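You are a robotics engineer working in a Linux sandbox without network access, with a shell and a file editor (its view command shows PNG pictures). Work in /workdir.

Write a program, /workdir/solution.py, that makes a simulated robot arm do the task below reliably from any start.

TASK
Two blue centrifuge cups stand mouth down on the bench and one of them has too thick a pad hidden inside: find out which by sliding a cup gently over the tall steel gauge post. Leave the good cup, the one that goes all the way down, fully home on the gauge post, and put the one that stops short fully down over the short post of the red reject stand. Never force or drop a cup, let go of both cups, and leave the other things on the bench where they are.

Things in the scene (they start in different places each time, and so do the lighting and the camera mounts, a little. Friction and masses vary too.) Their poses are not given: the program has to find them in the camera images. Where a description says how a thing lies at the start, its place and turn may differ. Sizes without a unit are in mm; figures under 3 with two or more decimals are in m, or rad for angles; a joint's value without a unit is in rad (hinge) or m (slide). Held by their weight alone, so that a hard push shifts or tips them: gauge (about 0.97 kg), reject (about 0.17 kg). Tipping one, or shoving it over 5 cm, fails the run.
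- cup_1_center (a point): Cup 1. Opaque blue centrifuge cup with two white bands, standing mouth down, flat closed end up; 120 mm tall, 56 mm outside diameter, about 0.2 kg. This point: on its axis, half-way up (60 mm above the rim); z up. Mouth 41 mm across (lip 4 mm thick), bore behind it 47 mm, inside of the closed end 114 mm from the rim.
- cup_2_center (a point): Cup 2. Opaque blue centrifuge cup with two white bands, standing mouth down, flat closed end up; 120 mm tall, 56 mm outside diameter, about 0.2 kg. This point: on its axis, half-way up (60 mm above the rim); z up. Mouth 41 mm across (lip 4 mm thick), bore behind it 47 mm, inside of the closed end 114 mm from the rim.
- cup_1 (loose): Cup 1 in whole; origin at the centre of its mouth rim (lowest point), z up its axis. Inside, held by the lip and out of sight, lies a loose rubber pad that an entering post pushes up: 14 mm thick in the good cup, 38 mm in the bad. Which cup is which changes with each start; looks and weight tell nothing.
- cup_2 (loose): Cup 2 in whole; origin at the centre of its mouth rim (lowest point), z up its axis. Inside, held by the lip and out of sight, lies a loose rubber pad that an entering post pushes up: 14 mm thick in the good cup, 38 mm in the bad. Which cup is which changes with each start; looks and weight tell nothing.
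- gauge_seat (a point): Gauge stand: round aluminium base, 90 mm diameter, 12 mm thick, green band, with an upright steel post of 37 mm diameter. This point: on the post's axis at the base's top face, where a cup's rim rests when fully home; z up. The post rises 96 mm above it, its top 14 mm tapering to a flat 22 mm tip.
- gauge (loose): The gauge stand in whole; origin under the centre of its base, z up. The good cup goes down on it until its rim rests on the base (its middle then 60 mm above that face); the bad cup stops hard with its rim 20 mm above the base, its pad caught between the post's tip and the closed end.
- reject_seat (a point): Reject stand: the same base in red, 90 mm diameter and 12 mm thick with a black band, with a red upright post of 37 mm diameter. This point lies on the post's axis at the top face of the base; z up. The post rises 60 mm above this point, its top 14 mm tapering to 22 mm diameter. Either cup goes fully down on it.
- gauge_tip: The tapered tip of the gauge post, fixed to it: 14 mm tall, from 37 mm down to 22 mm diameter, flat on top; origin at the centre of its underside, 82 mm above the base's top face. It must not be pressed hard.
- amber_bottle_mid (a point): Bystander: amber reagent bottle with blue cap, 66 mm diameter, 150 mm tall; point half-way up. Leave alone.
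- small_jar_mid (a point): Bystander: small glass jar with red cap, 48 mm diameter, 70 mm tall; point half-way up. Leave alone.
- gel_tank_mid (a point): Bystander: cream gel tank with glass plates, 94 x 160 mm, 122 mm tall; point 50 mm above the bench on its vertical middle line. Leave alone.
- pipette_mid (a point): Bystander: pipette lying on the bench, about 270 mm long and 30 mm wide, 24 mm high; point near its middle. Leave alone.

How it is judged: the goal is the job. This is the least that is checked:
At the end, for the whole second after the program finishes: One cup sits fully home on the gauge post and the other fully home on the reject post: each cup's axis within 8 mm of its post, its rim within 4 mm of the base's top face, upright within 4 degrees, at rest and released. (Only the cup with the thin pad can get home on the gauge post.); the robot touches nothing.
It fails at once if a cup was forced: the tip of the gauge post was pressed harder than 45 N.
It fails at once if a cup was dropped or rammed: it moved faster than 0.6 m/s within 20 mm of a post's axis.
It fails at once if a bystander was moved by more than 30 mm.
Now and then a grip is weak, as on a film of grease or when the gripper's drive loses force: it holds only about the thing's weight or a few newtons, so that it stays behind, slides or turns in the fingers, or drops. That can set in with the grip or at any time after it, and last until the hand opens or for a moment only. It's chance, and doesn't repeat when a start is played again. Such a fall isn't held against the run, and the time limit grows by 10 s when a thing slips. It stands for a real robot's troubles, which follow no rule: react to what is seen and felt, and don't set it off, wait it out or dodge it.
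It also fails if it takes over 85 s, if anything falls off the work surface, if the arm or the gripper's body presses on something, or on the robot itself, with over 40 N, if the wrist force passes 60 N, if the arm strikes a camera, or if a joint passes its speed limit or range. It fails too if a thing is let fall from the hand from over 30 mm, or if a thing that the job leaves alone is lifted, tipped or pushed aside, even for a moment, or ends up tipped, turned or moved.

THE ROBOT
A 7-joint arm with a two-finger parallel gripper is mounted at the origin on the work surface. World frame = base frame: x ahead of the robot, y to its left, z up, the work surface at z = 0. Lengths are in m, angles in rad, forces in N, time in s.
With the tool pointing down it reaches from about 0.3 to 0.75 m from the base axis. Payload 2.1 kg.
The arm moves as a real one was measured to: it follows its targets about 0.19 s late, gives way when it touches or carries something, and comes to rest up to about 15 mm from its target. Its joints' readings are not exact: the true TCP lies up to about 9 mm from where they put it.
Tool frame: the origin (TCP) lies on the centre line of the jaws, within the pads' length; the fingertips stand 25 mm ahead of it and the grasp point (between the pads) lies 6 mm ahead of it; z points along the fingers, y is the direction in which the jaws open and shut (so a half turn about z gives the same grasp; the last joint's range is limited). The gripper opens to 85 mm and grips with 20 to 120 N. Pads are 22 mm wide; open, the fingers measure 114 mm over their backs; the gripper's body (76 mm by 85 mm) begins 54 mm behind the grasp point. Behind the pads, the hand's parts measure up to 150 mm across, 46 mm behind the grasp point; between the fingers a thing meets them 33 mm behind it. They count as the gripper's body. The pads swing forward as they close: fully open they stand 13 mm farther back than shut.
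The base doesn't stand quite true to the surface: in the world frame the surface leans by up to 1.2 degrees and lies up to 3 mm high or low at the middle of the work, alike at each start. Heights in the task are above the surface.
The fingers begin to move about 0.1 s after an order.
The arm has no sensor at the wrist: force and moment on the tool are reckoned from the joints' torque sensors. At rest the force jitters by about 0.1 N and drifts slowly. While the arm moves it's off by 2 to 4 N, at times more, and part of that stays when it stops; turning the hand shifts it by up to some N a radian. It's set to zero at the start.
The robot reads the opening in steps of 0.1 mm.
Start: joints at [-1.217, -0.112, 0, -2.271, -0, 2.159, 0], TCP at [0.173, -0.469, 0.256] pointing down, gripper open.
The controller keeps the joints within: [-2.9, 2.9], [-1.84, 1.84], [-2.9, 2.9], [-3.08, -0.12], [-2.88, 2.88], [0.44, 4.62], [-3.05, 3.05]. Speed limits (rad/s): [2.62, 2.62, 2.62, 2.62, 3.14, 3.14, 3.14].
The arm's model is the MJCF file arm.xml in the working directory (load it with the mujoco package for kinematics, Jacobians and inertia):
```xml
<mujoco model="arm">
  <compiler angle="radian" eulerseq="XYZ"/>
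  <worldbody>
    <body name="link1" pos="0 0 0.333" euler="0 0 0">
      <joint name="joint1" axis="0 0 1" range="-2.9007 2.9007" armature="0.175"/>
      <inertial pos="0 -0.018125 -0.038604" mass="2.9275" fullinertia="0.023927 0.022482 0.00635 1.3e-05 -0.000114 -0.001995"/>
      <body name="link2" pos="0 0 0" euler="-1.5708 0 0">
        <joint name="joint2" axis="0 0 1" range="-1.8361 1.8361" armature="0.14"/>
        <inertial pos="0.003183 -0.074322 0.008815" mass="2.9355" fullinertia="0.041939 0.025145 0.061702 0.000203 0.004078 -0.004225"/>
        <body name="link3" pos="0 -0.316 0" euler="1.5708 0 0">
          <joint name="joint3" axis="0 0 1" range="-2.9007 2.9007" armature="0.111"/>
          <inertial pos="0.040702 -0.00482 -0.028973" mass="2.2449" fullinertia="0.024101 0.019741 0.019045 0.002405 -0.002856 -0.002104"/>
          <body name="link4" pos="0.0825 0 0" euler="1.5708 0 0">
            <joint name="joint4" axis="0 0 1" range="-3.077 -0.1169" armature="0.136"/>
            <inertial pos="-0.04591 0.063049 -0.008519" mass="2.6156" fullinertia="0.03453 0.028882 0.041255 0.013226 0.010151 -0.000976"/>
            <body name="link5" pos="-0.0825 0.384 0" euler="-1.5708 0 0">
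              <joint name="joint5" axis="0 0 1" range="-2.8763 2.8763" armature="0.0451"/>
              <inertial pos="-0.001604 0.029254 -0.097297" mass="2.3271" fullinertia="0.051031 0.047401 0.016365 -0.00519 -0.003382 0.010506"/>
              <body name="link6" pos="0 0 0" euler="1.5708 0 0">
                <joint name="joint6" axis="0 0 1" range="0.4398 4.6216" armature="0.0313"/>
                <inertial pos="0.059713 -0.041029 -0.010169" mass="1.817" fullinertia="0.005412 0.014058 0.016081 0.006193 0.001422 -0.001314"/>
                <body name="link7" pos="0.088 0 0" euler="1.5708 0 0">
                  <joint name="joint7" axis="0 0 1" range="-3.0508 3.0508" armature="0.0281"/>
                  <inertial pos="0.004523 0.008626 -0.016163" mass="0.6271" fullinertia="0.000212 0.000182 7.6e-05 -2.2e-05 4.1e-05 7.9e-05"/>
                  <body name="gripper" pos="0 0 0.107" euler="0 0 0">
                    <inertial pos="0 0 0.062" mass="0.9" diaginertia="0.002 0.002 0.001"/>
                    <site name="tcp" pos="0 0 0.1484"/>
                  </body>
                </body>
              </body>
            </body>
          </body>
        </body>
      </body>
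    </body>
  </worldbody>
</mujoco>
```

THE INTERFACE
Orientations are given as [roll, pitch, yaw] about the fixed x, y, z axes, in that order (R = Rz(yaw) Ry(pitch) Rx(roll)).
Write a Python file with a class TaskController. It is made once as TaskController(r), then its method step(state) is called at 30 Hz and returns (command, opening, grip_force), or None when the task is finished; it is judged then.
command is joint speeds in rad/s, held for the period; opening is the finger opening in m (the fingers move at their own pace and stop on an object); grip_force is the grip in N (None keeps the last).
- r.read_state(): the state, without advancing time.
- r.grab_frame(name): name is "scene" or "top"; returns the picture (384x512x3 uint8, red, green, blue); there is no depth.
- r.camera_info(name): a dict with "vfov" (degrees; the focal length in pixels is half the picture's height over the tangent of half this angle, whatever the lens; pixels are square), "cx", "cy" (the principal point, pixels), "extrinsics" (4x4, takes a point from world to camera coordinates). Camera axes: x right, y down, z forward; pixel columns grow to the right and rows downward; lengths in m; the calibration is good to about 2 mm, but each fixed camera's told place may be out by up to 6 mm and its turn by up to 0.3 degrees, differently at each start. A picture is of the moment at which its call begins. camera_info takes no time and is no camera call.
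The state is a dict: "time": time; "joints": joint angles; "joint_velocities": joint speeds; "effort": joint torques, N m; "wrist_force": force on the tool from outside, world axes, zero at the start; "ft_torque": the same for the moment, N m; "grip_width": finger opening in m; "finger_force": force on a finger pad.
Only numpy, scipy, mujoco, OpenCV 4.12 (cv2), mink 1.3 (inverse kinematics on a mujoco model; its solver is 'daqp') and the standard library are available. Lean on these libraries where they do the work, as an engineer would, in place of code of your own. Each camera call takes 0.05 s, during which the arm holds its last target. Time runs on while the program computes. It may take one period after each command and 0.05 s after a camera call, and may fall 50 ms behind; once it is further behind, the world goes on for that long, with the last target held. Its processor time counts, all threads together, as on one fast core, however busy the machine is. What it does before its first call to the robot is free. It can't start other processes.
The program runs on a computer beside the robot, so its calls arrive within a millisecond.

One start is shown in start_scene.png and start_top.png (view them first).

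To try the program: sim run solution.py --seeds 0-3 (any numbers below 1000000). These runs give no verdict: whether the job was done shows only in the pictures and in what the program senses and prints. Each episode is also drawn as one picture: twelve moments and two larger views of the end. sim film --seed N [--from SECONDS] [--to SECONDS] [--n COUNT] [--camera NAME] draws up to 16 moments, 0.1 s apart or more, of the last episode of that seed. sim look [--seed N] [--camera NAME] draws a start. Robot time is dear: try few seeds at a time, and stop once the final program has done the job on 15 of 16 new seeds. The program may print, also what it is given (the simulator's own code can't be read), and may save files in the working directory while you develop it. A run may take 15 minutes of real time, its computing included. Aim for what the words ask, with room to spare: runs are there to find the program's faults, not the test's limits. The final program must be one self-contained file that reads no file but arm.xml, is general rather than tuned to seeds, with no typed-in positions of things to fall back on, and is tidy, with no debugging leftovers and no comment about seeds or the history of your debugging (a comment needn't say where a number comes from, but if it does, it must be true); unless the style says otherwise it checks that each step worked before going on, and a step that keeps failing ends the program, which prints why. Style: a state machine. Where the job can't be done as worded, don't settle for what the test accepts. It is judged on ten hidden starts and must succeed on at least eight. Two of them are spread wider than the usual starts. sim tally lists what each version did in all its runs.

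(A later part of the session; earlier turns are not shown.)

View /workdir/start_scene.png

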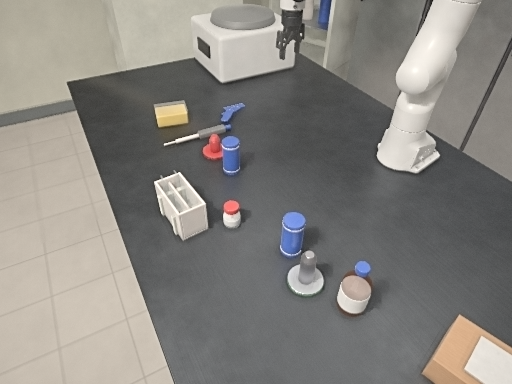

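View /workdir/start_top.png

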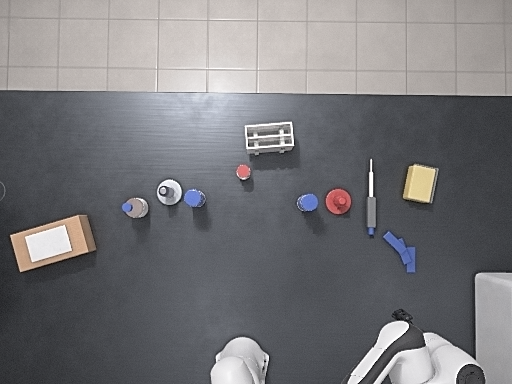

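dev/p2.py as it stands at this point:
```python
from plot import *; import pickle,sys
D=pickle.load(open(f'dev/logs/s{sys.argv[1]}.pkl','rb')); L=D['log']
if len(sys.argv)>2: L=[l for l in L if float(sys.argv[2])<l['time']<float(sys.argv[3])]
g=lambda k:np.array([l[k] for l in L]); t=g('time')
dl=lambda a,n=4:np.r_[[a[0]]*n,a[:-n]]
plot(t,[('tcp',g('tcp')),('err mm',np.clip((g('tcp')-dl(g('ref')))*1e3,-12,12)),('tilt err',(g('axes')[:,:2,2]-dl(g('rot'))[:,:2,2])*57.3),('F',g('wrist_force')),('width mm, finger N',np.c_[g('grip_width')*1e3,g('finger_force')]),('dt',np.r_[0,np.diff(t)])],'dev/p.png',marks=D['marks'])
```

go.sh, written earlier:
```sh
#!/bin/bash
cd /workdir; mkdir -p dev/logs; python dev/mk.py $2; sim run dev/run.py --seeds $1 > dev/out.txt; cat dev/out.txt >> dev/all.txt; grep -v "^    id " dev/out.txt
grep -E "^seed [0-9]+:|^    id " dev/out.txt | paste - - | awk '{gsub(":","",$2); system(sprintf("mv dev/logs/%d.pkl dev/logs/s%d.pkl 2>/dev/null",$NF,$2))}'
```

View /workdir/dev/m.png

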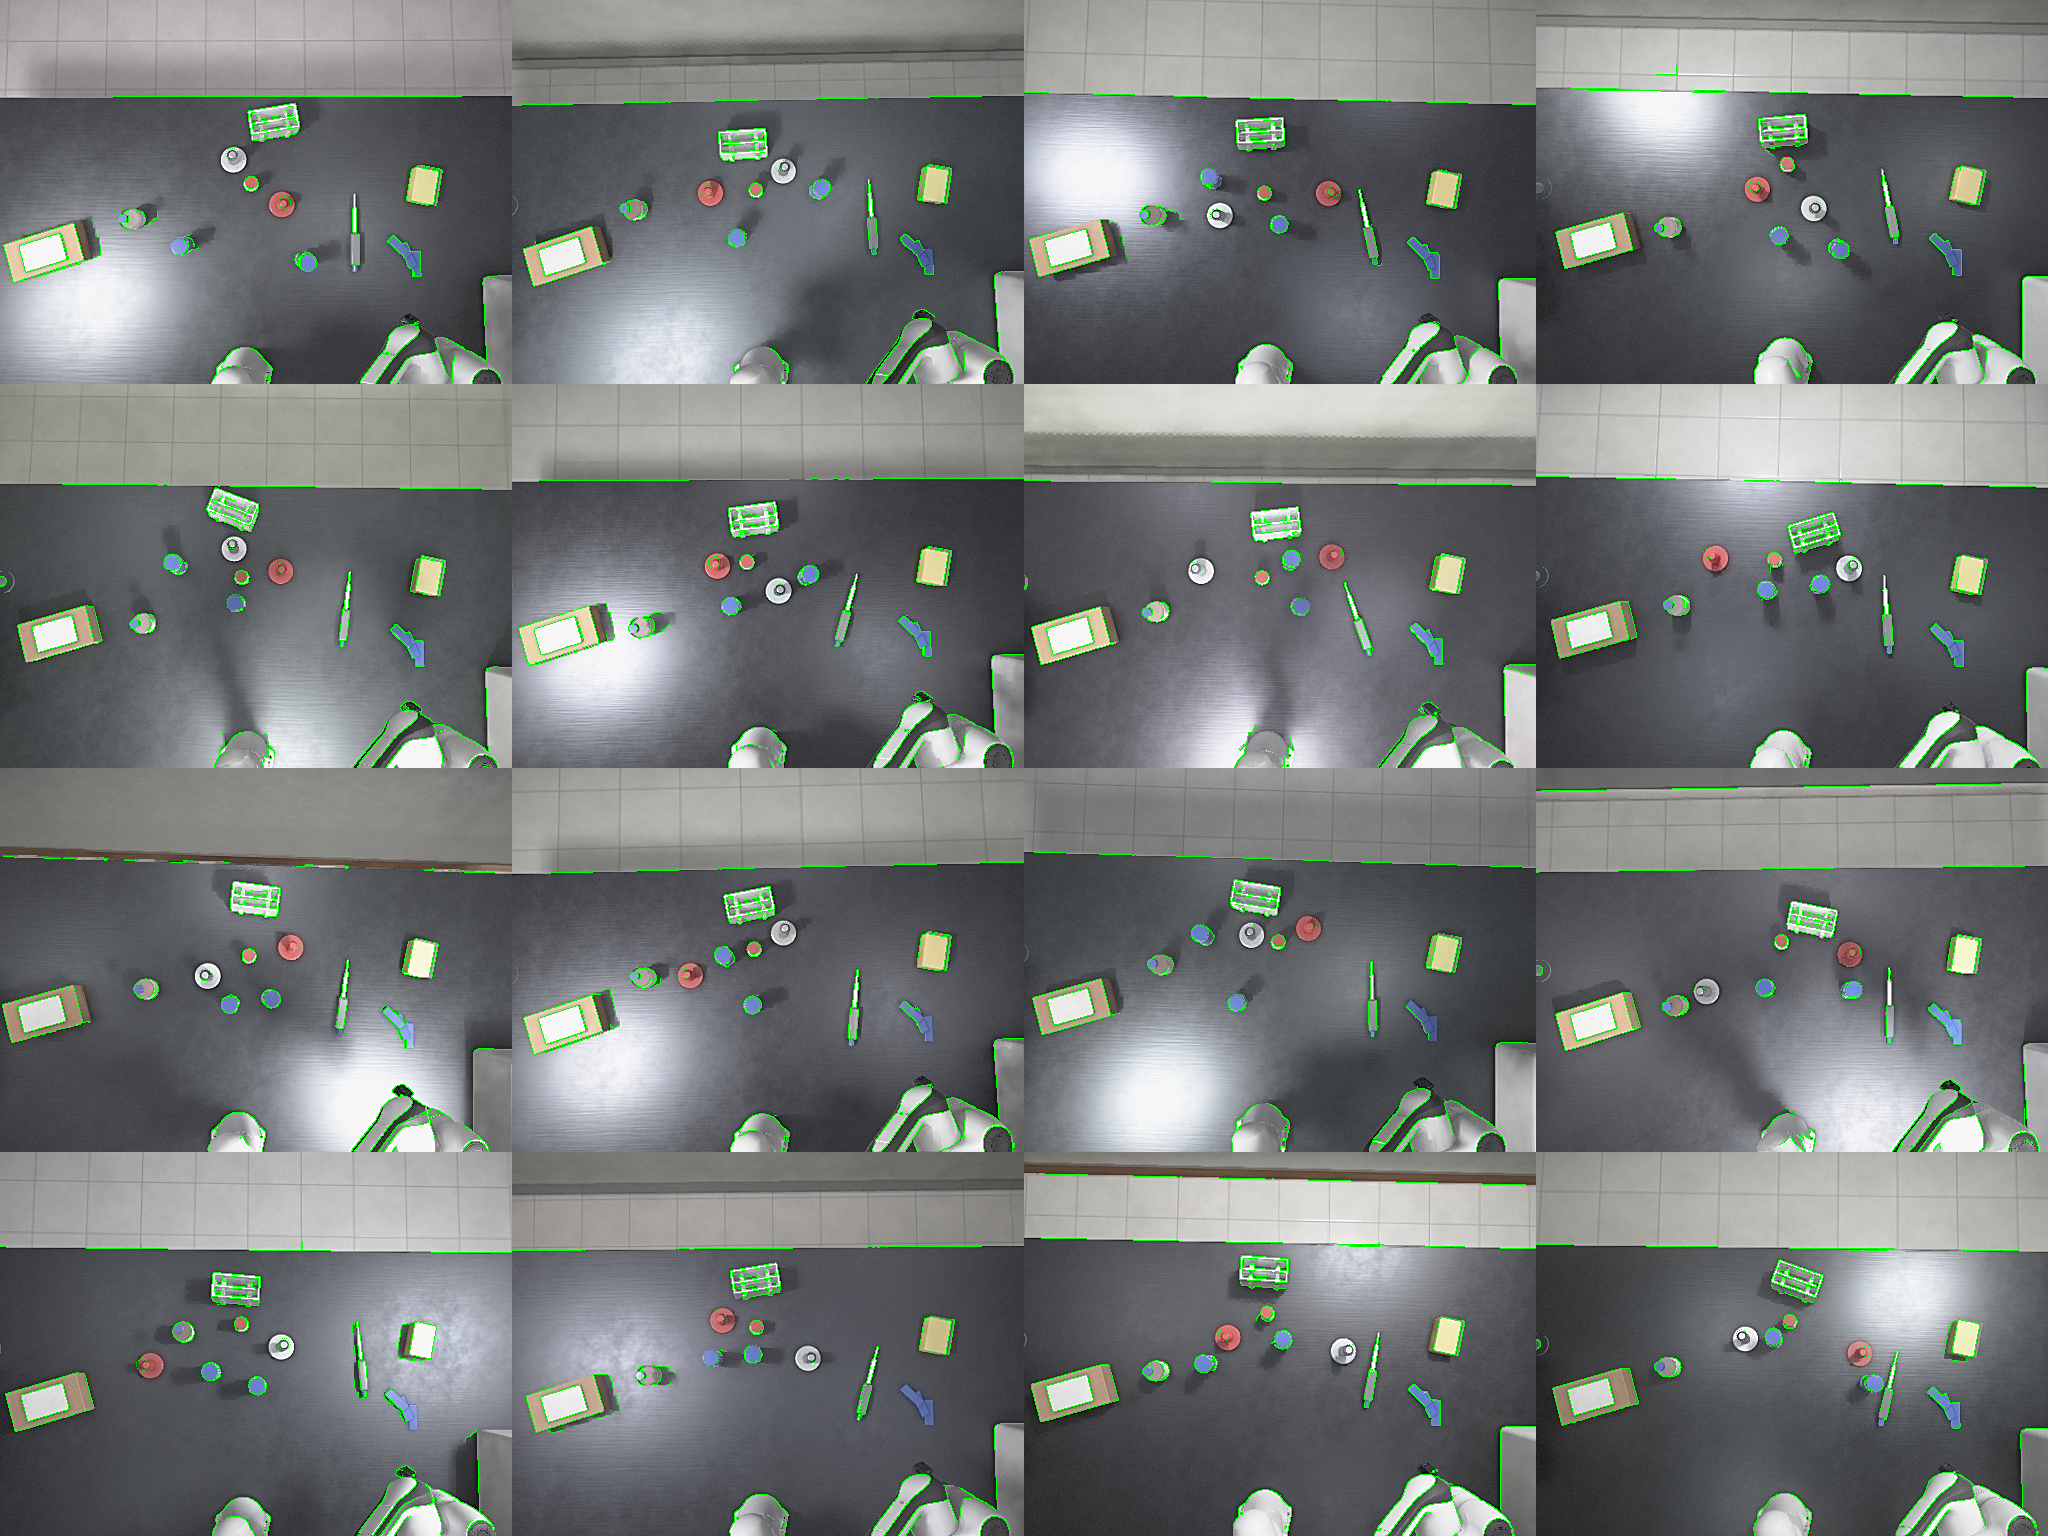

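```bash
cd /workdir; dev/go.sh 0-1; python dev/p2.py 0
```

View /workdir/dev/p.png

```text
seed 0: ran (40.46 s, 0.07 s of it while the program computed)
  peaks (forces smoothed over 0.04 s; joint_speed as a share of its limit): {'wrist_N': 9.07, 'joint_speed': 0.57}
  printed:
      5.9 s  lifted: held
      9.5 s  align held [ 5.1  0.6 -0.9]
      9.9 s  align held [ 0.5  0.1 -0.1]
     13.4 s  stopped True 19.9 off [ 0.9  1.6 19.9]
     14.8 s  lifted: held
     17.9 s  align held [ 0.1 -0.1  0. ]
     21.2 s  stopped True 0.3 off [0.4 0.5 0.3]
     23.6 s  [Cup(rim=array([ 0.5561, -0.1268,  0.0148]), place='reject', lift=0.0020000000000003505), Cup(rim=array([0.4213, 0.2071, 0.0006]), place='bench', lift=0.0010000000000000189)] {'gauge': array([0.7163, 0.039 , 0.0013]), 'reject': array([ 0.5584, -0.129 ,  0.0008])}
     29.5 s  lifted: held
     32.0 s  align held [-0.8 -2.1  1.9]
     36.2 s  stopped True 1.9 off [0.2 0.6 1.9]
     38.9 s  [Cup(rim=array([ 0.5559, -0.1265,  0.0148]), place='reject', lift=0.0020000000000001475), Cup(rim=array([0.716 , 0.0392, 0.0133]), place='gauge', lift=-1.0061396160665481e-16)] {'gauge': array([0.7176, 0.0394, 0.0013]), 'reject': array([ 0.5584, -0.129 ,  0.0008])}
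     39.2 s  done: the good cup is home on the gauge, the bad one on the reject stand
seed 1: ran (45.43 s, 0.05 s of it while the program computed)
  peaks (forces smoothed over 0.04 s; joint_speed as a share of its limit): {'wrist_N': 10.5, 'joint_speed': 0.56}
  printed:
      6.2 s  lifted: held
      7.9 s  align held [ 2.5  0.9 -0.1]
     11.3 s  stopped True 19.5 off [ 1.9  1.  19.5]
     13.1 s  lifted: held
     15.8 s  align held [ 0.1  3.6 -0.6]
     16.7 s  align held [-0.1  0.9 -0.1]
     20.1 s  stopped True -1.5 off [-0.3  1.1 -1.6]
     22.6 s  [Cup(rim=array([0.6062, 0.1723, 0.0101]), place='reject', lift=-0.0010000000000001587), Cup(rim=array([ 0.448 ,  0.0753, -0.001 ]), place='bench', lift=-1.1611805267319752e-16)] {'gauge': array([ 0.6814, -0.0875,  0.0006]), 'reject': array([ 0.6081,  0.1746, -0.0009])}
     28.1 s  lifted: held
     30.6 s  align held [ 0.  -0.8  0.7]
     32.5 s  stopped True 83.7 off [-2.   0.1 83.7]
     32.8 s  the cup caught on the post
     33.6 s  align held [ 0.1 -0.3  0.3]
     35.6 s  stopped True 81.1 off [-0.8  1.  81.1]
     35.9 s  the cup caught on the post
     37.1 s  align held [-0.  -0.2  0.2]
     41.3 s  stopped True -0.4 off [-0.1  1.3 -0.5]
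     43.9 s  [Cup(rim=array([0.6062, 0.172 , 0.0101]), place='reject', lift=-0.0010000000000000963), Cup(rim=array([ 0.6818, -0.0866,  0.0116]), place='gauge', lift=-0.0010000000000000113)] {'gauge': array([ 0.6819, -0.0875,  0.0006]), 'reject': array([ 0.6081,  0.1746, -0.0009])}
     44.1 s  done: the good cup is home on the gauge, the bad one on the reject stand
seed 0 drawn, picture: /workdir/pics/film_21_0.png
seed 1 drawn, picture: /workdir/pics/film_21_1.png
2 run
```

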